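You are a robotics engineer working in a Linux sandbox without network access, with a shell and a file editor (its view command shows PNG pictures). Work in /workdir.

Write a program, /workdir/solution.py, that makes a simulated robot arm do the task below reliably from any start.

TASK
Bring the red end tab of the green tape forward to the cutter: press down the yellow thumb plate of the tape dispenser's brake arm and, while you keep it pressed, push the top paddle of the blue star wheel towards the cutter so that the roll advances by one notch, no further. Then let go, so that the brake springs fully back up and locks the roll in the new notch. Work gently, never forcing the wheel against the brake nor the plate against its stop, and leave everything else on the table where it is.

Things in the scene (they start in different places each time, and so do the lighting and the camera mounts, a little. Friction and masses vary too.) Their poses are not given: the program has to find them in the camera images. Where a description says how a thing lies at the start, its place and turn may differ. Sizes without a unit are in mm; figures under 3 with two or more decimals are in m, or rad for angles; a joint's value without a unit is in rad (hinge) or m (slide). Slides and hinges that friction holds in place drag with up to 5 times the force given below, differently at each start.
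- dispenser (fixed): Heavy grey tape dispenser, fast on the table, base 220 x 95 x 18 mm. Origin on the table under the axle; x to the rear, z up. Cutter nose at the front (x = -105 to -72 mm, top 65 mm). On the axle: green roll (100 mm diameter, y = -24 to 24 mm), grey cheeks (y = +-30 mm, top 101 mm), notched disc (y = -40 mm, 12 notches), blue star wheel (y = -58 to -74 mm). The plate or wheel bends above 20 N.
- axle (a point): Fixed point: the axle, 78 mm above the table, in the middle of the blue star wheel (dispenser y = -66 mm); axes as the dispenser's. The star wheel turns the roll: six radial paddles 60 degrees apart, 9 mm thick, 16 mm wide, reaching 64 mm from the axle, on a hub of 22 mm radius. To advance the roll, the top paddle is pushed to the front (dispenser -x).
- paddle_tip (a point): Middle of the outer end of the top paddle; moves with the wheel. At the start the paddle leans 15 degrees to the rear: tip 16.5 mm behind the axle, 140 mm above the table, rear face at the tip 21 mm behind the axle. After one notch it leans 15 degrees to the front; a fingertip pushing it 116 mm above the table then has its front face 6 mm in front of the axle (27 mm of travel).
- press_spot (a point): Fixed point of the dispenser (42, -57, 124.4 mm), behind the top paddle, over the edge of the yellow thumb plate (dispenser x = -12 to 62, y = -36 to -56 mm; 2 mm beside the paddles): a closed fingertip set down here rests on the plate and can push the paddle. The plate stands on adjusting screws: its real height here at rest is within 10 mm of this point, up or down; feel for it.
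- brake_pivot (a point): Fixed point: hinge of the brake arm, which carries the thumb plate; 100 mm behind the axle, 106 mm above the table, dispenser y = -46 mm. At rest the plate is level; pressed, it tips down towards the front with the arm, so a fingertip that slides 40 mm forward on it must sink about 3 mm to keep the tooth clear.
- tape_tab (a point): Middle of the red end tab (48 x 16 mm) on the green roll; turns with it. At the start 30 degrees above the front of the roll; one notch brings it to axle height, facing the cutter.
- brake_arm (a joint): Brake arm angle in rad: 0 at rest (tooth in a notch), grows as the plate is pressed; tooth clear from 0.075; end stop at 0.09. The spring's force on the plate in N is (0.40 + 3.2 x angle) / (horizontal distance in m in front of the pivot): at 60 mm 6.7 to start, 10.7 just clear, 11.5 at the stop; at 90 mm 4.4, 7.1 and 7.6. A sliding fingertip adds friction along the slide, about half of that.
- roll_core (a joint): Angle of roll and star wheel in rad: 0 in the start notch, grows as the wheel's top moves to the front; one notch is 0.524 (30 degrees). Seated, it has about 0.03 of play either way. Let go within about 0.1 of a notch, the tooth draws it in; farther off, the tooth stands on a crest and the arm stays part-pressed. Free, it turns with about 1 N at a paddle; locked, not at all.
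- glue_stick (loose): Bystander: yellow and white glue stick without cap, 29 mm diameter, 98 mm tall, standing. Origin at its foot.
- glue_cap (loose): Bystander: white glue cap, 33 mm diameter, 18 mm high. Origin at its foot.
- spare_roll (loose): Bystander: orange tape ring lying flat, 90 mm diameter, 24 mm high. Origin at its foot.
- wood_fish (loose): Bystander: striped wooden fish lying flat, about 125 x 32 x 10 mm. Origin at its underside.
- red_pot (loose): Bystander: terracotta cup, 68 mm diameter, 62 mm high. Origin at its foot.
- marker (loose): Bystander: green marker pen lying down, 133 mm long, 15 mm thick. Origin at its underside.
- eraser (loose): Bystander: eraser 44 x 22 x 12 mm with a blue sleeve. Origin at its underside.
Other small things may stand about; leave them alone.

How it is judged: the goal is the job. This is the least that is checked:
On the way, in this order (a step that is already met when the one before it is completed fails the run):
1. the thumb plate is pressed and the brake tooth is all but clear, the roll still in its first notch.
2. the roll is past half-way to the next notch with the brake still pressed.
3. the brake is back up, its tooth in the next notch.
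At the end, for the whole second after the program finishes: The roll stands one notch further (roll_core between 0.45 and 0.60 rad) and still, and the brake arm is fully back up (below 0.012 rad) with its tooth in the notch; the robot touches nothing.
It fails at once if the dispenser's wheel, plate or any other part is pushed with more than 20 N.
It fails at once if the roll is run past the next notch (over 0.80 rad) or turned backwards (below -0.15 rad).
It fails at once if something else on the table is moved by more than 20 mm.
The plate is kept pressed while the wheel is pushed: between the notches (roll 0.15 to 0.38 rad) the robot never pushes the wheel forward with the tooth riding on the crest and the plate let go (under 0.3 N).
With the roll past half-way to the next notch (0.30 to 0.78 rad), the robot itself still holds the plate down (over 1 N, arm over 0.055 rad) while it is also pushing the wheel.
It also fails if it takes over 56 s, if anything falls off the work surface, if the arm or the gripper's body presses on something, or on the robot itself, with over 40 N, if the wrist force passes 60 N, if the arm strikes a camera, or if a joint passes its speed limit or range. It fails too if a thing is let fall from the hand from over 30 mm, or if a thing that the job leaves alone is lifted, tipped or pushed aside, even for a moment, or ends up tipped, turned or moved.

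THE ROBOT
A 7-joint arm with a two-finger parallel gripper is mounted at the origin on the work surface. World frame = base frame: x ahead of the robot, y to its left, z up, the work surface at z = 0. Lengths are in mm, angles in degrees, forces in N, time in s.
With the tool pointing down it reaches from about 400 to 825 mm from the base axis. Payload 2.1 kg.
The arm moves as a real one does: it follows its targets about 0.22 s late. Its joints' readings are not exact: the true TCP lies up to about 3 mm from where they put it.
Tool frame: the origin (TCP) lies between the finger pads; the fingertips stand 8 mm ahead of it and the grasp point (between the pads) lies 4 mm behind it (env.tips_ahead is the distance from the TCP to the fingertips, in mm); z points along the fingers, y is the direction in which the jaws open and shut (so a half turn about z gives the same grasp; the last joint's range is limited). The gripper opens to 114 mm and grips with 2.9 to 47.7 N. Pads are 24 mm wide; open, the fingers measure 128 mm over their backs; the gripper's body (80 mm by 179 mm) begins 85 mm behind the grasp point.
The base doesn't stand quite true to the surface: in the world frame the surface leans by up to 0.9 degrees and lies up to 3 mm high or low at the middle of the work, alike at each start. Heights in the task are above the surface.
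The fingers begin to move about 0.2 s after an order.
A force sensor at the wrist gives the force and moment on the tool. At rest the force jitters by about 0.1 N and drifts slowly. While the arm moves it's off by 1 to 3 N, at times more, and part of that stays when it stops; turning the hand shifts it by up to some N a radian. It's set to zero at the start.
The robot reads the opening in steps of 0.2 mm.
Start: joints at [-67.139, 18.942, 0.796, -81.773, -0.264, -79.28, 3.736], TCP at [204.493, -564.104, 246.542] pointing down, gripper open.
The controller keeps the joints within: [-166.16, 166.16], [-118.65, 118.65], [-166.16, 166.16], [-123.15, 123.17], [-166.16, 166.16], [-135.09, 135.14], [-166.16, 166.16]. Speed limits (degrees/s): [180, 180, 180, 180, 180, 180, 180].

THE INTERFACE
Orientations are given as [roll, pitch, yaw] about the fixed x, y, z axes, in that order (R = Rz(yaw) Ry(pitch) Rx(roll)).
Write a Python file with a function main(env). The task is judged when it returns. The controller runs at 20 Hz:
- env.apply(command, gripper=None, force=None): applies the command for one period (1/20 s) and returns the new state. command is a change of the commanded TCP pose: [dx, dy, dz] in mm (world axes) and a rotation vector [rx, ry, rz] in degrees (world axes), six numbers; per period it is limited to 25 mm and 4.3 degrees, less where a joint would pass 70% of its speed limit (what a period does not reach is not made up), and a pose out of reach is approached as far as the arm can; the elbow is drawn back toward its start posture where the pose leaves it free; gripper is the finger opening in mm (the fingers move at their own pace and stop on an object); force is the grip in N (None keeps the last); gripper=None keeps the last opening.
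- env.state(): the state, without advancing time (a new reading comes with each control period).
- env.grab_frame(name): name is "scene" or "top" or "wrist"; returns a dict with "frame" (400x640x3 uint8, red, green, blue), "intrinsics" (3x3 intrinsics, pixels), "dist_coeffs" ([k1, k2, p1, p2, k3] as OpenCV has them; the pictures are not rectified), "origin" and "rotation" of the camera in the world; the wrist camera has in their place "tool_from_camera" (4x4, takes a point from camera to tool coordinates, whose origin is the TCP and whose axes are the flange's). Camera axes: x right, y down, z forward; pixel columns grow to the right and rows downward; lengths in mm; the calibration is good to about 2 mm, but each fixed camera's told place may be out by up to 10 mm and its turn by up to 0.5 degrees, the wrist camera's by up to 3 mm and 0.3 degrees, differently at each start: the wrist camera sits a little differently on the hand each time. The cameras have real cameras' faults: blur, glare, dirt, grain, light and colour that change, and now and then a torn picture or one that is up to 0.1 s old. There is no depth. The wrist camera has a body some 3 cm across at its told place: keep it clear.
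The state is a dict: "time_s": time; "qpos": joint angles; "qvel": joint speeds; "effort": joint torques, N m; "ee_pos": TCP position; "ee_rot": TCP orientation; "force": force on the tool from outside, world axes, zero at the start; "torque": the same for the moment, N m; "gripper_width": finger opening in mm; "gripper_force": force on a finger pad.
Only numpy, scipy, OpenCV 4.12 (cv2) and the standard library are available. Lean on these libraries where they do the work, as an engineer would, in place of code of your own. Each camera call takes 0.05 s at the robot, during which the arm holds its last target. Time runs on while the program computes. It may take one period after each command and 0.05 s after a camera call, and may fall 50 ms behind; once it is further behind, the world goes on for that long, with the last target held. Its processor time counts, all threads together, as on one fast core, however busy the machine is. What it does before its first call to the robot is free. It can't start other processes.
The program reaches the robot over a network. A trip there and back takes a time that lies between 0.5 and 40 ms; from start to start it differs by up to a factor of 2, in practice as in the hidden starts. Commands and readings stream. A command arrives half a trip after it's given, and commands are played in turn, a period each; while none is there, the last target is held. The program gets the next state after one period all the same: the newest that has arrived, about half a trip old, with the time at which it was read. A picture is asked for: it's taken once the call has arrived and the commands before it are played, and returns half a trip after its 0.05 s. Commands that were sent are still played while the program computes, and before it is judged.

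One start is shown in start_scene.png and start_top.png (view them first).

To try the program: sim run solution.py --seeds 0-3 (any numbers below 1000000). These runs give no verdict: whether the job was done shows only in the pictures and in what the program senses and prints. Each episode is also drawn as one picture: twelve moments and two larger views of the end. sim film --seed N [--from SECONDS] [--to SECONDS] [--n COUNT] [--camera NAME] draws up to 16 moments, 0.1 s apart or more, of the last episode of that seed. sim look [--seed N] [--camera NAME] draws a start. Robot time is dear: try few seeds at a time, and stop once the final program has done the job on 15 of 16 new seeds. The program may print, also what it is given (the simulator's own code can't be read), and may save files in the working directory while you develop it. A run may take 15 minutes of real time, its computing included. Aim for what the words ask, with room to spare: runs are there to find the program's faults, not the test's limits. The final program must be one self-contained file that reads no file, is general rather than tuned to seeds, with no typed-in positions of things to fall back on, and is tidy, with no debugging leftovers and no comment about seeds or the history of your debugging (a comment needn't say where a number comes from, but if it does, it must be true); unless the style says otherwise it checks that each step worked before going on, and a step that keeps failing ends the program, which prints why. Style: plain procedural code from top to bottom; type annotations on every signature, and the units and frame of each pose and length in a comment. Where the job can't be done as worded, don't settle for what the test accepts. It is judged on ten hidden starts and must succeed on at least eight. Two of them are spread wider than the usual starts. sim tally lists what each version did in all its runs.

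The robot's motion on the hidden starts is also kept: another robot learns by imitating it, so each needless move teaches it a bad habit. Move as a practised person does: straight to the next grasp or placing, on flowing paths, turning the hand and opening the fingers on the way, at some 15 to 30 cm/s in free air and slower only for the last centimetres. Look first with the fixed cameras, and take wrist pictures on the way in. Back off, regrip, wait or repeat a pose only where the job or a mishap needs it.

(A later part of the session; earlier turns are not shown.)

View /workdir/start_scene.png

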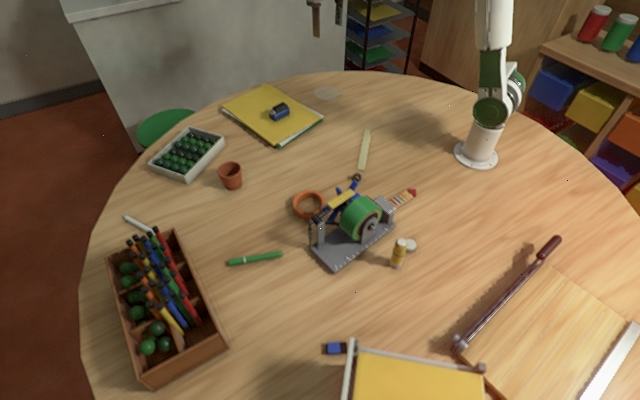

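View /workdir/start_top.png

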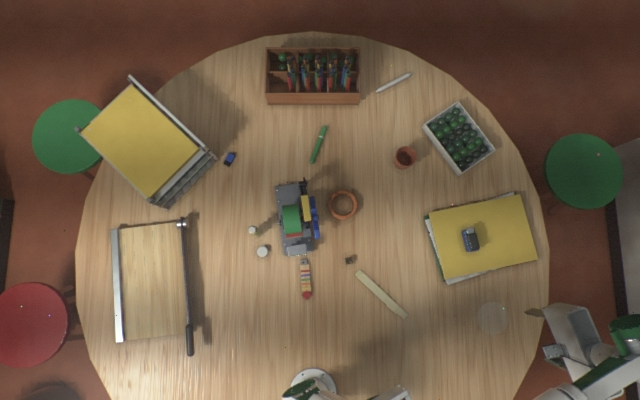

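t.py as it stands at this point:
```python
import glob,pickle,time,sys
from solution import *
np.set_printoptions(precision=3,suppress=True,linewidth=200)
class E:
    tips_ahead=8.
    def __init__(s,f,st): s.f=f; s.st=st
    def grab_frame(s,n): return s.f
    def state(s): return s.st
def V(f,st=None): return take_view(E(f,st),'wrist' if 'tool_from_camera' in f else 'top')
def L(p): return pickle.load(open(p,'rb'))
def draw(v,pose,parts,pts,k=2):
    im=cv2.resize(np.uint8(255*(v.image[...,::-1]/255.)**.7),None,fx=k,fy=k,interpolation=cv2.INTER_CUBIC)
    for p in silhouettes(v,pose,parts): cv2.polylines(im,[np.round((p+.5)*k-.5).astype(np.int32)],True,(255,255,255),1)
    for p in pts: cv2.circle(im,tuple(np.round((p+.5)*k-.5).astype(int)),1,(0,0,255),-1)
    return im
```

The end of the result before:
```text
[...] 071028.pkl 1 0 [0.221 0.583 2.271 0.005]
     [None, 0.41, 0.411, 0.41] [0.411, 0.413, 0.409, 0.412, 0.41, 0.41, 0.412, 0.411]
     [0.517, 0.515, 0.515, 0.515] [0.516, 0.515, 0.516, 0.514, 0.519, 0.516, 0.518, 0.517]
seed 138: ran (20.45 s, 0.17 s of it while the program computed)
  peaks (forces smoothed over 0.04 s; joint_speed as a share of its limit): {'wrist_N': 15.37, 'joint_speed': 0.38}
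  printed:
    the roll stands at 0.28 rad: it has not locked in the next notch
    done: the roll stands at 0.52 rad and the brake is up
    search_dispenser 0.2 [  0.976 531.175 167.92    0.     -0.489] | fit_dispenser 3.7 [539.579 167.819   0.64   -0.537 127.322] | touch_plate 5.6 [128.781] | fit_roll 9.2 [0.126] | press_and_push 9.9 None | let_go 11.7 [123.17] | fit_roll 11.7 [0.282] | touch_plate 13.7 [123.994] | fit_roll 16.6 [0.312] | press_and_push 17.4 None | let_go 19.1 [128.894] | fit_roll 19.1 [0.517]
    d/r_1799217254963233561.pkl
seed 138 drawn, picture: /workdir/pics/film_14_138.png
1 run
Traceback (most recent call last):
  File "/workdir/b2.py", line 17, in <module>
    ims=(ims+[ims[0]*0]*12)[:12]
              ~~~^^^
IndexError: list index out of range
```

```bash
cd /workdir; python3 - <<'E'
from t import *
np.set_printoptions(precision=2)
h=L(sorted(glob.glob('d/r_*'))[-1]); pose=[o for n,t,o in h['calls'] if n=='look_closely'][0][0]
for c,s in h['log'][::3]:
    q=to_dispenser(pose,fingertips(E,s))
    if q[2]<135: print('%.2f'%s['time_s'],q,axes(pose)@s['force'],'%.2f'%(q[2]-held_z(128.78,q[0])),round(s['qpos'][6]))
E
cat solution.py
```

```text
5.02 [ 41.08 -56.96 133.95] [ 0.45 -0.16 -0.03] 10.22 138
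5.17 [ 41.   -56.84 132.29] [ 0.86 -0.38 -0.03] 8.56 138
5.32 [ 40.92 -56.73 130.72] [ 0.75 -0.15 -0.09] 6.99 138
5.47 [ 40.91 -56.67 129.19] [ 0.73  0.23 -0.19] 5.46 138
5.62 [ 40.93 -56.66 128.66] [-0.27 -0.42  6.54] 4.93 137
5.77 [ 40.64 -56.65 127.83] [-0.55 -0.87  7.94] 4.12 137
5.92 [ 40.44 -56.64 127.27] [-0.77 -1.46  8.54] 3.58 137
6.07 [ 40.14 -56.64 126.52] [ 0.05 -1.79  9.76] 2.85 137
6.22 [ 39.88 -56.66 125.82] [-0.39 -1.04 10.52] 2.17 137
6.37 [ 39.63 -56.69 125.18] [ 0.   -0.71 10.76] 1.55 137
6.52 [ 39.35 -56.67 124.58] [ 0.86 -0.63 11.21] 0.97 137
6.67 [ 39.09 -56.67 123.87] [ 0.78 -0.6  12.03] 0.27 137
6.82 [ 38.98 -56.65 123.45] [ 1.1  -0.7  14.16] -0.14 137
6.97 [ 38.94 -56.66 123.46] [ 1.94 -0.14 13.25] -0.13 137
7.12 [ 38.87 -56.7  123.51] [ 3.68  1.08 11.73] -0.07 137
7.27 [ 38.77 -56.7  123.55] [ 5.88  1.71 10.55] -0.03 137
7.42 [ 38.67 -56.71 123.52] [ 7.75  2.14 10.03] -0.04 138
7.57 [ 38.57 -56.71 123.5 ] [9.59 2.46 9.65] -0.06 138
7.72 [ 37.82 -56.9  123.43] [10.55  2.53  9.57] -0.07 138
7.87 [ 36.19 -57.27 123.26] [10.69  1.82 10.74] -0.13 138
8.02 [ 34.1  -57.65 123.16] [ 8.59  1.15 10.94] -0.09 138
8.17 [ 32.29 -57.88 123.02] [10.65  1.82 10.8 ] -0.10 138
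8.32 [ 30.46 -58.15 122.84] [10.77  1.45 11.64] -0.15 138
8.47 [ 27.99 -58.44 122.67] [ 8.48  1.14 11.  ] -0.14 138
8.62 [ 26.11 -58.65 122.62] [11.06  0.87  9.85] -0.07 138
8.77 [ 23.68 -58.82 122.53] [10.6   0.66 10.27] 0.01 138
8.92 [ 21.59 -58.97 122.4 ] [10.1   0.78 10.33] 0.03 139
9.07 [ 19.45 -59.02 122.2 ] [10.8   0.12 10.06] -0.02 139
9.30 [ 16.41 -59.08 121.99] [10.96 -0.16  9.61] -0.02 139
9.45 [ 14.94 -59.1  121.91] [ 9.97  0.02 10.24] 0.01 139
9.60 [ 12.94 -59.09 121.78] [10.42 -0.34  9.62] 0.02 139
9.75 [ 11.02 -59.05 121.64] [10.56 -0.62  9.57] 0.01 139
9.90 [ 10.06 -59.01 121.57] [ 9.55 -1.07  9.56] 0.01 139
10.05 [  9.54 -58.98 121.55] [ 9.65 -1.02  9.11] 0.02 139
10.20 [  8.14 -59.04 121.76] [7.17 0.13 5.57] 0.33 139
10.35 [  8.57 -59.15 122.94] [ 3.42 -0.08  5.45] 1.48 138
10.50 [  8.71 -59.16 123.17] [ 2.26 -0.58  2.45] 1.70 138
10.65 [  7.32 -57.99 123.94] [ 0.69  0.1  -0.14] 2.57 137
10.80 [  8.86 -57.96 127.4 ] [0.87 0.1  0.12] 5.92 137
10.95 [ 11.62 -58.69 130.13] [ 0.89 -0.07 -0.23] 8.46 137
12.68 [ 22.53 -58.   134.4 ] [ 0.79 -0.34 -0.21] 11.96 136
12.83 [ 22.81 -57.83 132.31] [ 0.82 -0.39  0.02] 9.85 136
12.98 [ 23.18 -57.48 130.6 ] [ 0.81 -0.1  -0.18] 8.12 136
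13.13 [ 23.51 -57.24 129.02] [ 0.6  -0.23  0.26] 6.52 136
13.28 [ 23.68 -57.12 127.5 ] [ 0.9  -0.42  0.14] 4.98 136
13.43 [ 23.37 -56.63 125.98] [0.85 0.09 0.14] 3.49 136
13.58 [ 23.09 -56.24 124.48] [ 0.6  -0.05  0.08] 2.00 136
13.73 [ 23.1  -56.19 123.92] [-0.77 -0.95  5.16] 1.44 136
13.88 [ 23.1  -56.18 123.76] [-1.48 -1.71  9.32] 1.28 136
14.03 [ 22.92 -56.16 123.22] [-0.6  -1.72  9.67] 0.76 136
14.18 [ 22.73 -56.15 122.63] [-0.28 -1.17 10.38] 0.18 136
14.33 [ 22.71 -56.18 122.62] [ 0.52 -0.4   9.69] 0.17 136
14.48 [ 22.67 -56.16 122.59] [ 0.46 -0.1  10.25] 0.14 137
14.63 [ 22.64 -56.12 122.55] [ 1.05 -0.87 10.36] 0.10 137
14.78 [ 22.56 -56.14 122.57] [3.26 0.37 8.81] 0.13 137
14.93 [ 22.51 -56.16 122.64] [5.09 1.58 8.52] 0.20 137
15.08 [ 22.43 -56.16 122.65] [6.55 2.23 7.95] 0.22 137
15.23 [ 21.98 -56.26 122.49] [8.3  2.23 7.61] 0.09 138
15.38 [ 20.97 -56.51 122.39] [9.26 2.17 8.15] 0.06 138
15.53 [ 19.62 -56.81 122.27] [9.55 1.78 8.65] 0.03 138
15.68 [ 18.   -57.11 122.1 ] [9.22 1.26 9.34] -0.02 138
15.83 [ 16.03 -57.43 121.92] [8.3  1.17 9.52] -0.06 138
15.98 [ 13.7  -57.7  121.76] [7.73 1.23 9.82] -0.06 138
16.13 [ 11.23 -57.94 121.61] [7.24 0.37 9.09] -0.04 139
16.28 [  8.96 -58.12 121.48] [8.16 0.32 8.69] -0.00 139
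16.43 [  7.6 -58.2 121.4] [9.2  0.66 8.05] 0.01 139
16.66 [  4.64 -58.31 121.18] [9.55 0.5  8.8 ] -0.00 139
16.81 [  2.98 -58.36 121.08] [9.23 0.44 9.38] 0.02 139
16.96 [  1.07 -58.38 120.94] [9.43 0.38 9.31] 0.00 139
17.11 [ -0.85 -58.4  120.79] [9.16 0.25 8.92] -0.01 140
17.26 [ -1.86 -58.4  120.71] [9.31 0.27 8.49] -0.02 140
17.41 [ -2.43 -58.41 120.67] [9.21 0.23 8.12] -0.02 140
17.56 [ -2.62 -58.44 120.65] [8.91 0.5  8.04] -0.03 140
17.71 [ -3.31 -58.58 121.35] [5.78 0.89 5.63] 0.72 139
17.86 [ -2.92 -58.58 122.59] [ 2.58 -0.95  5.91] 1.93 139
18.01 [ -2.58 -58.62 124.05] [ 1.46 -0.64  5.34] 3.37 138
18.16 [ -2.12 -58.59 126.13] [ 0.57 -1.23  4.82] 5.42 138
18.31 [ -1.54 -58.68 128.15] [-0.82 -0.52  2.86] 7.40 137
18.46 [  0.82 -58.02 131.48] [ 1.19  0.28 -1.07] 10.56 137
"""Advance the tape dispenser's roll by one notch with the closed fingertips.

The top camera finds the dispenser and a wrist picture on the way in refines it. The fingertips
feel for the thumb plate, press it to just short of its stop and slide forward on it, pushing the
top paddle. The wrist camera measures the wheel during the stroke and after letting go.

Lengths are in mm, angles in rad, forces in N and times in s.
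World frame: the robot's base frame. Dispenser frame: origin on the table under the axle, x to
the rear, z up. A dispenser pose is (x, y, z, yaw) of that frame in the world frame.
"""
from collections import deque
from collections.abc import Callable
from dataclasses import dataclass, field
from typing import Any

import cv2
import numpy as np
from numpy.typing import ArrayLike
from scipy.optimize import least_squares
from scipy.spatial.transform import Rotation

# The dispenser (mm, dispenser frame).
AXLE_Z = 78.0
ROLL_RADIUS = 50.0
WHEEL_Y = (-74.0, -58.0)
HUB_RADIUS = 22.0
PADDLE_REACH = 64.0
PADDLE_HALF = 4.5  # half of a paddle's thickness
PADDLE_BEVEL = 1.5
PLATE_X = (-12.0, 62.0)
PLATE_Y = (-56.0, -36.0)
PLATE_Z = 124.4  # nominal height at rest
PLATE_Z_RANGE = 10.0
PIVOT_X, PIVOT_Z = 100.0, 106.0
STOP_MOMENT = 688.0  # N mm, of the brake's spring at the end stop

# The roll (rad).
START_LEAN = np.radians(15.0)  # of the top paddle, to the rear
NOTCH = np.radians(30.0)
ROLL_AIM = NOTCH - 0.015
ROLL_AT_PICTURE = 0.37  # where the wheel is measured during the stroke
ROLL_TOLERANCE = 0.08

# The stroke (mm, dispenser frame, for the middle of the closed fingertips).
TIP_HALF = 7.0  # from their middle to the pushing face
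TOUCH_X, TOUCH_Y = 41.0, -56.5
PRESS_DEPTH = 5.05  # at TOUCH_X: the tooth is clear and the plate just short of its stop
PRESS_SLOPE = 0.07  # further depth per mm of sliding forward
LOOK_Z = 205.0
CLEAR_Z = 165.0

# The arm.
REACH = 825.0  # mm from the base axis
PERIOD = 0.05  # s
LAG = 0.22  # s
LAG_DECAY = LAG / (LAG + PERIOD)  # share of a commanded move still to come after a period
TRAVEL_SPEED = 290.0  # mm/s
FEEL_SPEED = 10.0  # mm/s
PUSH_SPEED = 14.0  # mm/s
ACCELERATION = 600.0  # mm/s^2
TURN_RATE = 0.6  # rad/s
WRIST_ROOM = np.radians(62.0)  # clockwise turn of the jaws from radial that the last joint allows
RISE_PER_DRAG = 0.22  # mm/N by which the compliant arm rides up under drag
GRIP = 45.0  # N
TOUCH_FORCE = 3.0  # N
FORCE_LIMIT = 18.0  # N


class StepFailed(Exception):
    """A step did not work; the message says why."""


@dataclass
class Arm:
    """The arm's commanded and sensed state, all in the world frame."""

    env: Any
    state: dict
    target: np.ndarray  # commanded position of the fingertips, mm
    rotation: Rotation  # commanded orientation of the hand
    goal_rotation: Rotation
    velocity: np.ndarray = field(default_factory=lambda: np.zeros(3))  # commanded, mm/s
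    backlog: np.ndarray = field(default_factory=lambda: np.zeros(3))  # commanded but not yet moved, mm
    force_zero: np.ndarray = field(default_factory=lambda: np.zeros(3))  # reading in free air, N


@dataclass
class View:
    """A rectified picture and its camera."""

    image: np.ndarray
    intrinsics: np.ndarray  # pixels
    origin: np.ndarray  # mm, world frame
    rotation: np.ndarray  # camera axes to world axes


# ---------------------------------------------------------------- geometry


def from_angles(degrees: ArrayLike) -> Rotation:
    """Rotation for the interface's [roll, pitch, yaw] in degrees."""
    return Rotation.from_euler("xyz", degrees, degrees=True)


def axes(pose: np.ndarray) -> np.ndarray:
    """The dispenser's axes in the world frame, as rows."""
    cos, sin = np.cos(pose[3]), np.sin(pose[3])
    return np.array([[cos, sin, 0.0], [-sin, cos, 0.0], [0.0, 0.0, 1.0]])


def to_world(pose: np.ndarray, points: ArrayLike) -> np.ndarray:
    """Points (mm) from the dispenser frame to the world frame."""
    return np.asarray(points) @ axes(pose) + pose[:3]


def to_dispenser(pose: np.ndarray, point: np.ndarray) -> np.ndarray:
    """A point (mm) from the world frame to the dispenser frame."""
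    return axes(pose) @ (point - pose[:3])


def hand_rotation(pose: np.ndarray) -> Rotation:
    """Hand pointing down, jaws along the dispenser, camera on the wheel's side (world frame)."""
    yaw = max(pose[3], np.arctan2(pose[1], pose[0]) - WRIST_ROOM)
    return Rotation.from_euler("xyz", [np.pi, 0.0, yaw - np.pi / 2])


def pushing_x(roll: float, tip_z: float) -> float:
    """x of fingertips at height tip_z that touch the forward-leaning paddle (mm, dispenser frame)."""
    lean = START_LEAN - roll
    return (tip_z - AXLE_Z) * np.tan(lean) + PADDLE_HALF / np.cos(lean) + TIP_HALF


def wheel_parts(roll: float) -> list[np.ndarray]:
    """Corners (mm, dispenser frame) of the star wheel's convex parts at a roll angle."""
    profile = [(0.0, PADDLE_HALF), (PADDLE_REACH - PADDLE_BEVEL, PADDLE_HALF),
               (PADDLE_REACH, PADDLE_HALF - PADDLE_BEVEL)]
    paddle = np.array([(side * half, y, radius)
                       for radius, half in profile for side in (-1, 1) for y in WHEEL_Y])
    leans = START_LEAN - roll + np.arange(6) * np.pi / 3
    turns = Rotation.from_rotvec(np.outer(leans, [0, 1, 0])).as_matrix()
    hub = np.array([(0.0, y, HUB_RADIUS) for y in WHEEL_Y])
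    parts = [paddle @ turn.T for turn in turns] + [np.vstack([hub @ turn.T for turn in turns])]
    return [part + (0.0, 0.0, AXLE_Z) for part in parts]


def plate_parts(plate_z: float) -> list[np.ndarray]:
    """Corners (mm, dispenser frame) of the thumb plate at rest."""
    return [np.array([(x, y, plate_z) for x in PLATE_X for y in PLATE_Y])]


# ---------------------------------------------------------------- vision


def take_view(env: Any, camera: str) -> View:
    """Take a picture and work out where its camera was."""
    before = env.state()
    shot = env.grab_frame(camera)
    image = cv2.medianBlur(shot["frame"], 3)
    if np.any(shot["dist_coeffs"]):
        image = cv2.undistort(image, shot["intrinsics"], shot["dist_coeffs"])
    if camera != "wrist":
        return View(image, shot["intrinsics"], shot["origin"], from_angles(shot["rotation"]).as_matrix())
    after, mount = env.state(), shot["tool_from_camera"]
    tcp = (before["ee_pos"] + after["ee_pos"]) / 2  # the picture falls between the two readings
    hand = from_angles([before["ee_rot"], after["ee_rot"]]).mean().as_matrix()
    return View(image, shot["intrinsics"], tcp + hand @ mount[:3, 3], hand @ mount[:3, :3])


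def project(view: View, points: np.ndarray) -> np.ndarray:
    """Pixels of points (mm, world frame)."""
    rays = (points - view.origin) @ view.rotation @ view.intrinsics.T
    return rays[..., :2] / rays[..., 2:]


def colour_pattern() -> tuple[np.ndarray, np.ndarray]:
    """Points (mm, dispenser frame) seen from above, and their rough chroma (Lab a and b)."""
    patches = [
        ((-35, 25), [(x, y, AXLE_Z + np.sqrt(ROLL_RADIUS**2 - x**2))  # green roll
                     for x in (-28, -10, 10, 28, 42) for y in (-17, 0, 17)]),
        ((30, 20), [(-43, y, AXLE_Z + 25) for y in (-17, -6, 6, 17)]),  # red tab
        ((-3, 50), [(x, y, PLATE_Z) for x in np.linspace(-6, 56, 8) for y in (-50, -42)]),  # yellow plate
        ((10, -30), [(x, -66, AXLE_Z + HUB_RADIUS) for x in np.linspace(-56, 56, 15)]),  # blue wheel
        ((0, 0), [(x, y, z) for x, z in ((-90, 65), (-65, 18), (75, 18), (95, 18))  # grey nose and base
                  for y in (-15, 0, 15)]),
    ]
    return (np.vstack([points for _, points in patches]),
            np.vstack([np.tile(chroma, (len(points), 1)) for chroma, points in patches]))


def chroma_of(view: View) -> np.ndarray:
    """The picture's Lab a and b channels."""
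    return cv2.cvtColor(view.image, cv2.COLOR_RGB2Lab)[..., 1:].astype(np.float32)


def match_pattern(view: View, poses: list[np.ndarray], slack: int) -> tuple[float, np.ndarray]:
    """Correlate the colour pattern within slack (mm) of each pose; the best score (up to 1) and pose."""
    chroma = chroma_of(view)
    points, expected = colour_pattern()
    expected = (expected - expected.mean(0)).ravel()
    steps = range(-slack, slack + 1, 4)
    shifts = np.array([(x, y, 0, 0) for x in steps for y in steps])
    best_score, best_pose = 0.0, np.zeros(4)
    for pose in poses:
        pixels = project(view, to_world(pose, points) + shifts[:, None, :3]).astype(np.float32)
        seen = cv2.remap(chroma, pixels, None, cv2.INTER_LINEAR, borderMode=cv2.BORDER_REPLICATE)
        seen = (seen - seen.mean(1, keepdims=True)).reshape(len(shifts), -1)
        scores = seen @ expected / ((np.linalg.norm(seen, axis=1) + 1.0) * np.linalg.norm(expected))
        if scores.max() > best_score:
            best_score, best_pose = scores.max(), pose + shifts[scores.argmax()]
    return best_score, best_pose


def search_dispenser(view: View) -> tuple[float, np.ndarray]:
    """Try the dispenser, at any turn, on the greenest spots in reach; the best score and pose."""
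    redness = chroma_of(view)[..., 0]
    greenness = cv2.blur(redness, (41, 41)) - cv2.blur(redness, (15, 15))
    peaks = np.argwhere((greenness == cv2.dilate(greenness, np.ones((31, 31)))) & (greenness > 1.5))
    peaks = peaks[np.argsort(-greenness[tuple(peaks.T)])]
    rays = np.c_[peaks[:, ::-1], np.ones(len(peaks))] @ np.linalg.inv(view.intrinsics).T @ view.rotation.T
    spots = view.origin + rays * (AXLE_Z + 0.75 * ROLL_RADIUS - view.origin[2]) / rays[:, 2:]
    spots = spots[np.hypot(spots[:, 0], spots[:, 1]) < REACH][:6]  # mm, world frame
    yaws = np.radians(np.arange(-180, 180, 4))
    return match_pattern(view, [np.array([x, y, 0.0, yaw]) for x, y, _ in spots for yaw in yaws], 12)


def silhouettes(view: View, pose: np.ndarray, parts: list[np.ndarray]) -> list[np.ndarray]:
    """Outlines in pixels of convex parts (mm, dispenser frame)."""
    corners = [project(view, to_world(pose, part)) for part in parts]
    return [c[cv2.convexHull(c.astype(np.float32), returnPoints=False).ravel()] for c in corners]


def distance_outside(polygons: list[np.ndarray], pixels: np.ndarray) -> np.ndarray:
    """Signed distance of pixels from the union of convex polygons, negative inside."""
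    distances = []
    for polygon in polygons:
        edges = np.diff(polygon, axis=0, append=polygon[:1])
        normals = edges[:, ::-1] * (1, -1) / np.hypot(edges[:, :1], edges[:, 1:])
        distances.append((pixels @ normals.T - (polygon * normals).sum(1)).max(1))
    return np.min(distances, axis=0)


def seen_outline(view: View, colour: str, polygons: list[np.ndarray]) -> np.ndarray:
    """Pixels on the outline of the "blue" or "yellow" region near the expected polygons."""
    corners, size = np.vstack(polygons), np.array(view.image.shape[1::-1])
    low = np.clip(corners.min(0) - 30, 0, size - 10).astype(int)
    high = np.clip(corners.max(0) + 30, 10, size).astype(int)
    crop = cv2.resize(view.image[low[1]:high[1], low[0]:high[0]], None, fx=2, fy=2).astype(np.float32)
    haze = np.quantile(crop[::4, ::4], 0.03, axis=(0, 1))  # the brake arm is black
    red, green, blue = cv2.split(np.maximum(crop - haze.astype(np.float32), 0.0))
    if colour == "blue":
        strength = (blue - np.maximum(red, green)) / np.sqrt(blue + 10.0)
    else:
        strength = np.minimum(red, green) - blue - 0.6 * np.abs(red - green)
    area = 4 * sum(cv2.contourArea(polygon.astype(np.float32)) for polygon in polygons)
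    background, full = np.quantile(strength[::2, ::2], [0.45, 1 - min(0.5, 0.25 * area / strength.size)])
    threshold = 0.58 * max(background, 0.0) + 0.42 * full
    mask = cv2.morphologyEx((strength > threshold).astype(np.uint8), cv2.MORPH_OPEN, np.ones((5, 5)))
    contours = cv2.findContours(mask, cv2.RETR_EXTERNAL, cv2.CHAIN_APPROX_NONE)[0]
    least_area = (0.02 if colour == "blue" else 0.3) * area
    points = np.vstack([np.empty((0, 2), int)]
                       + [c[::5, 0] for c in contours if cv2.contourArea(c) > least_area])
    if colour == "blue":
        # The wheel's outer face mirrors the table, so its upper edges in the picture are unreliable.
        smooth = cv2.GaussianBlur(mask.astype(np.float32), (0, 0), 2.5)
        across, down = (cv2.Sobel(smooth, -1, *order)[points[:, 1], points[:, 0]] for order in ((1, 0), (0, 1)))
        points = points[down < 0.5 * np.abs(across)]
    return (points + 0.5) / 2 - 0.5 + low


def fit_outlines(misfit: Callable[[np.ndarray], np.ndarray], guess: np.ndarray,
                 spread: np.ndarray) -> tuple[np.ndarray, float]:
    """Robustly fit parameters near a guess; they and the number of outline pixels that agree."""

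    def residuals(change: np.ndarray) -> np.ndarray:
        return np.r_[misfit(guess + change * spread), np.repeat(change / 3, 36)]

    change = np.zeros(len(guess))
    for tolerance in (5.0, 1.0):  # pixels
        change = least_squares(residuals, change, loss="cauchy", f_scale=tolerance,
                               max_nfev=12, xtol=1e-2, ftol=1e-3).x
    fitted = guess + change * spread
    return fitted, float(np.sum(np.abs(misfit(fitted)) < 1.5))


def fit_dispenser(view: View, pose: np.ndarray) -> tuple[np.ndarray, float] | None:
    """Refined pose and plate height (mm, dispenser frame) from a wrist view; None if unclear."""
    _, pose = match_pattern(view, [pose + (0.0, 0.0, 0.0, turn) for turn in np.linspace(-0.15, 0.15, 7)], 24)
    wheel = wheel_parts(0.0)
    blue = seen_outline(view, "blue", silhouettes(view, pose, wheel))
    yellow = seen_outline(view, "yellow", silhouettes(view, pose, plate_parts(PLATE_Z)))

    def misfit(values: np.ndarray) -> np.ndarray:
        return np.r_[distance_outside(silhouettes(view, values[:4], wheel), blue),
                     distance_outside(silhouettes(view, values[:4], plate_parts(values[4])), yellow)]

    fitted, agreeing = fit_outlines(misfit, np.r_[pose, PLATE_Z], np.array([25.0, 25.0, 2.0, 0.2, 15.0]))
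    if agreeing < max(70, 0.45 * (len(blue) + len(yellow))):
        return None
    return fitted[:4], fitted[4]


def fit_roll(view: View, pose: np.ndarray, guess: float) -> float | None:
    """The roll's angle from a wrist view; None if unclear."""
    blue = seen_outline(view, "blue", silhouettes(view, pose, wheel_parts(guess)))

    def misfit(values: np.ndarray) -> np.ndarray:
        return distance_outside(silhouettes(view, np.r_[values[:3], pose[3]], wheel_parts(values[3])), blue)

    fitted, agreeing = fit_outlines(misfit, np.r_[pose[:3], guess], np.array([3.0, 3.0, 3.0, 0.5]))
    if agreeing < max(35, 0.4 * len(blue)):
        return None
    return (fitted[3] + NOTCH / 2) % (2 * NOTCH) - NOTCH / 2  # the wheel looks the same every two notches


# ---------------------------------------------------------------- motion


def fingertips(env: Any, state: dict) -> np.ndarray:
    """The sensed middle of the fingertips (mm, world frame)."""
    return state["ee_pos"] + from_angles(state["ee_rot"]).apply([0.0, 0.0, env.tips_ahead])


def start_arm(env: Any) -> Arm:
    """The arm as it stands."""
    state = env.state()
    rotation = from_angles(state["ee_rot"])
    return Arm(env, state, fingertips(env, state), rotation, rotation)


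def sense(arm: Arm, pose: np.ndarray) -> tuple[np.ndarray, np.ndarray]:
    """The fingertips' position (mm) and the force on them (N), both in the dispenser frame."""
    force = axes(pose) @ (arm.state["force"] - arm.force_zero)
    return to_dispenser(pose, fingertips(arm.env, arm.state)), force


def heading_for(arm: Arm, pose: np.ndarray) -> np.ndarray:
    """Where the fingertips would come to rest without further commands (mm, dispenser frame)."""
    return to_dispenser(pose, fingertips(arm.env, arm.state) + arm.backlog)


def move(arm: Arm, pose: np.ndarray, velocity: ArrayLike) -> None:
    """Move for one period, easing towards a velocity (mm/s, dispenser frame) and the goal rotation."""
    change = np.asarray(velocity) @ axes(pose) - arm.velocity
    arm.velocity = arm.velocity + limited(change, ACCELERATION * PERIOD)
    step = arm.velocity * PERIOD
    turn = limited(0.2 * (arm.goal_rotation * arm.rotation.inv()).as_rotvec(), TURN_RATE * PERIOD)
    state = arm.env.apply(np.r_[step, np.degrees(turn)], gripper=0.0, force=GRIP)
    periods = max(1.0, (state["time_s"] - arm.state["time_s"]) / PERIOD)
    arm.state, arm.target = state, arm.target + step
    arm.rotation = Rotation.from_rotvec(turn) * arm.rotation
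    arm.backlog = (arm.backlog * LAG_DECAY ** (periods - 1.0) + step) * LAG_DECAY


def limited(vector: np.ndarray, length: float) -> np.ndarray:
    """The vector, shortened to at most a given length."""
    return vector * min(1.0, length / max(np.linalg.norm(vector), 1e-9))


def closing(gap: np.ndarray, top_speed: float) -> np.ndarray:
    """Velocity (mm/s) that closes a gap (mm) and comes smoothly to rest."""
    return limited(7.0 * gap, min(top_speed, np.sqrt(0.9 * ACCELERATION * np.linalg.norm(gap))))


# ---------------------------------------------------------------- the job


def find_dispenser(env: Any) -> np.ndarray:
    """The dispenser's rough pose from the top camera."""
    for _ in range(5):
        score, pose = search_dispenser(take_view(env, "top"))
        if score > 0.75:
            return pose
    raise StepFailed("the top camera does not show the dispenser")


def fly_in(arm: Arm, pose: np.ndarray) -> None:
    """Cross the table, closing and turning the hand, and curve down over the thumb plate."""
    arm.goal_rotation = hand_rotation(pose)
    goal = np.array([TOUCH_X, TOUCH_Y, LOOK_Z])  # mm, dispenser frame
    for _ in range(200):
        gap = goal - to_dispenser(pose, arm.target)
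        sinking = 45.0 * np.clip(1.0 - np.linalg.norm(gap[:2]) / 120.0, 0.0, 1.0)  # mm/s
        move(arm, pose, np.r_[closing(gap[:2], TRAVEL_SPEED), max(-sinking, 7.0 * gap[2])])
        if np.linalg.norm((goal - sense(arm, pose)[0])[:2]) < 8.0:
            return
    raise StepFailed("the arm does not get over the dispenser")


def look_closely(arm: Arm, pose: np.ndarray) -> tuple[np.ndarray, float]:
    """The dispenser's exact pose and the plate's rough height (mm, dispenser frame)."""
    for _ in range(5):
        fitted = fit_dispenser(take_view(arm.env, "wrist"), pose)
        if fitted is not None:
            return fitted
    raise StepFailed("the wrist camera does not show the plate and the wheel")


def touch_plate(arm: Arm, pose: np.ndarray, x: float, plate_z: float) -> float:
    """Come down at x on the plate, expected near plate_z; the height felt (mm, dispenser frame)."""
    arm.goal_rotation = hand_rotation(pose)
    recent_forces: deque = deque(maxlen=12)
    for _ in range(200):
        gap = np.array([x, TOUCH_Y, plate_z + 4.0]) - heading_for(arm, pose)
        headroom = -gap[2] - 2.0 * np.linalg.norm(gap[:2])  # a funnel: line up before the paddle's height
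        sinking = np.clip(FEEL_SPEED + 3.5 * headroom, FEEL_SPEED, 120.0)
        move(arm, pose, np.r_[limited(4.0 * gap[:2], 60.0), -sinking])
        recent_forces.append(arm.state["force"])
        arm.force_zero = np.median(recent_forces, axis=0)
        tips, force = sense(arm, pose)
        if force[2] > TOUCH_FORCE and tips[2] < plate_z + 15.0:
            return tips[2]
        if np.linalg.norm(force) > FORCE_LIMIT / 2:
            raise StepFailed("the fingertips met something other than the plate")
        if tips[2] < PLATE_Z - PLATE_Z_RANGE - 9.0:
            break
    raise StepFailed("the fingertips found no plate")


def held_z(plate_z: float, x: float) -> float:
    """Height of fingertips at x that hold the brake open (mm, dispenser frame)."""
    return plate_z - PRESS_DEPTH - PRESS_SLOPE * (TOUCH_X - x)


def press_and_push(arm: Arm, pose: np.ndarray, plate_z: float) -> str | None:
    """Press the plate, at rest at plate_z (mm, dispenser frame), and slide the wheel to the next notch.

    Returns why the stroke was broken off, or None.
    """
    end_z = held_z(plate_z, 0.0)
    end_x, picture_x = pushing_x(ROLL_AIM, end_z), pushing_x(ROLL_AT_PICTURE, end_z)
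    pressed = measured = False
    load = sense(arm, pose)[1]  # smoothed force, N
    pending = -arm.backlog[2]  # downward correction commanded but not yet moved, mm
    for step in range(240):
        tips, force = sense(arm, pose)
        load_change = 0.5 * (force - load)
        load = load + load_change
        if np.linalg.norm(force) > FORCE_LIMIT:
            return "the plate or the wheel resists too hard"

        # Follow the tipping plate, and yield if it bears harder than its spring can: that is the stop.
        spring_force = (STOP_MOMENT - load[0] * (tips[2] - PIVOT_Z)) / (PIVOT_X - tips[0])
        excess = max(0.0, load[2] - spring_force)
        too_high = tips[2] - held_z(plate_z, tips[0]) - 0.03 * excess**2
        pressed = pressed or too_high < 0.5
        if pressed and load[2] < TOUCH_FORCE:
            return "the fingertips are not on the plate"

        if tips[0] < picture_x and not measured:
            measured = True
            roll = fit_roll(take_view(arm.env, "wrist"), pose, ROLL_AT_PICTURE)
            x_then = (tips[0] + to_dispenser(pose, fingertips(arm.env, arm.env.state()))[0]) / 2
            if roll is not None:
                end_x += np.clip(x_then - pushing_x(roll, end_z), -3.5, 3.5)
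        if tips[0] < end_x + 0.4:
            return None

        # The first millimetres forward only load the compliant arm against the plate's friction.
        forward = FEEL_SPEED if step < 24 else 0.0
        if pressed:
            forward = np.clip(5.0 * (heading_for(arm, pose)[0] - end_x), 3.0, PUSH_SPEED)
        sideways = 1.5 * (np.clip(tips[1], TOUCH_Y - 1.5, TOUCH_Y + 1.5) - tips[1])
        correction = min(4.5 * (too_high - pending), FEEL_SPEED)
        pending = (pending + correction * PERIOD) * LAG_DECAY
        down = correction + PRESS_SLOPE * forward + RISE_PER_DRAG * load_change[0] / PERIOD
        move(arm, pose, [-forward, sideways, -down])
    return "the stroke makes no headway"


def let_go(arm: Arm, pose: np.ndarray, free_offset: np.ndarray) -> float:
    """Unload the arm, let the plate rise and lift clear; the height to which the plate followed.

    free_offset is the commanded less the sensed position of the unloaded arm. The sideways load is
    taken back first, or the arm would spring forward and overrun the notch. In mm, dispenser frame.
    """
    start = sense(arm, pose)[0]
    goal = np.array([start[0] + 4.0, start[1], CLEAR_Z]) + free_offset
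    followed = start[2]
    for _ in range(100):
        tips, force = sense(arm, pose)
        if force[2] > 2.0 and tips[2] < start[2] + 12.0:
            followed = tips[2]
        if tips[2] > CLEAR_Z - 2.0:
            return followed
        gap = goal - to_dispenser(pose, arm.target)
        still_on_plate = CLEAR_Z - gap[2] < start[2] + 11.0
        move(arm, pose, np.r_[closing(gap[:2], 45.0), closing(gap[2:], 18.0 if still_on_plate else 150.0)])
    raise StepFailed("the hand does not lift clear")


def read_roll(arm: Arm, pose: np.ndarray) -> float:
    """The roll's angle, seen from above the wheel."""
    for guess in (NOTCH, NOTCH / 2, 0.0, NOTCH):
        roll = fit_roll(take_view(arm.env, "wrist"), pose, guess)
        if roll is not None:
            return roll
    raise StepFailed("the wrist camera does not show where the wheel stands")


def advance_roll(env: Any) -> None:
    """The whole job; a stroke that falls short is taken up again from where the wheel stands."""
    pose = find_dispenser(env)
    arm = start_arm(env)
    fly_in(arm, pose)
    pose, plate_z = look_closely(arm, pose)
    roll = 0.0
    for _ in range(3):
        felt_z = touch_plate(arm, pose, TOUCH_X - (PADDLE_REACH - 2.0) * roll, plate_z)
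        if roll == 0.0:  # between the notches the plate is not at its rest height
            plate_z = felt_z
        free_offset = to_dispenser(pose, arm.target) - heading_for(arm, pose)
        trouble = press_and_push(arm, pose, plate_z)
        brake_up = let_go(arm, pose, free_offset) > plate_z - 3.0
        roll = read_roll(arm, pose)
        if brake_up and abs(roll - NOTCH) < ROLL_TOLERANCE:
            print(f"done: the roll stands at {roll:.2f} rad and the brake is up")
            return
        print(f"the roll stands at {roll:.2f} rad: {trouble or 'it has not locked in the next notch'}")
        if roll > NOTCH - 0.04:
            raise StepFailed("pushing further would not help")
        if roll < ROLL_TOLERANCE:
            roll = 0.0
    raise StepFailed("the roll does not advance")


def main(env: Any) -> None:
    """Do the job, or print why it could not be done."""
    try:
        advance_roll(env)
    except StepFailed as reason:
        print(f"stopped: {reason}")
```

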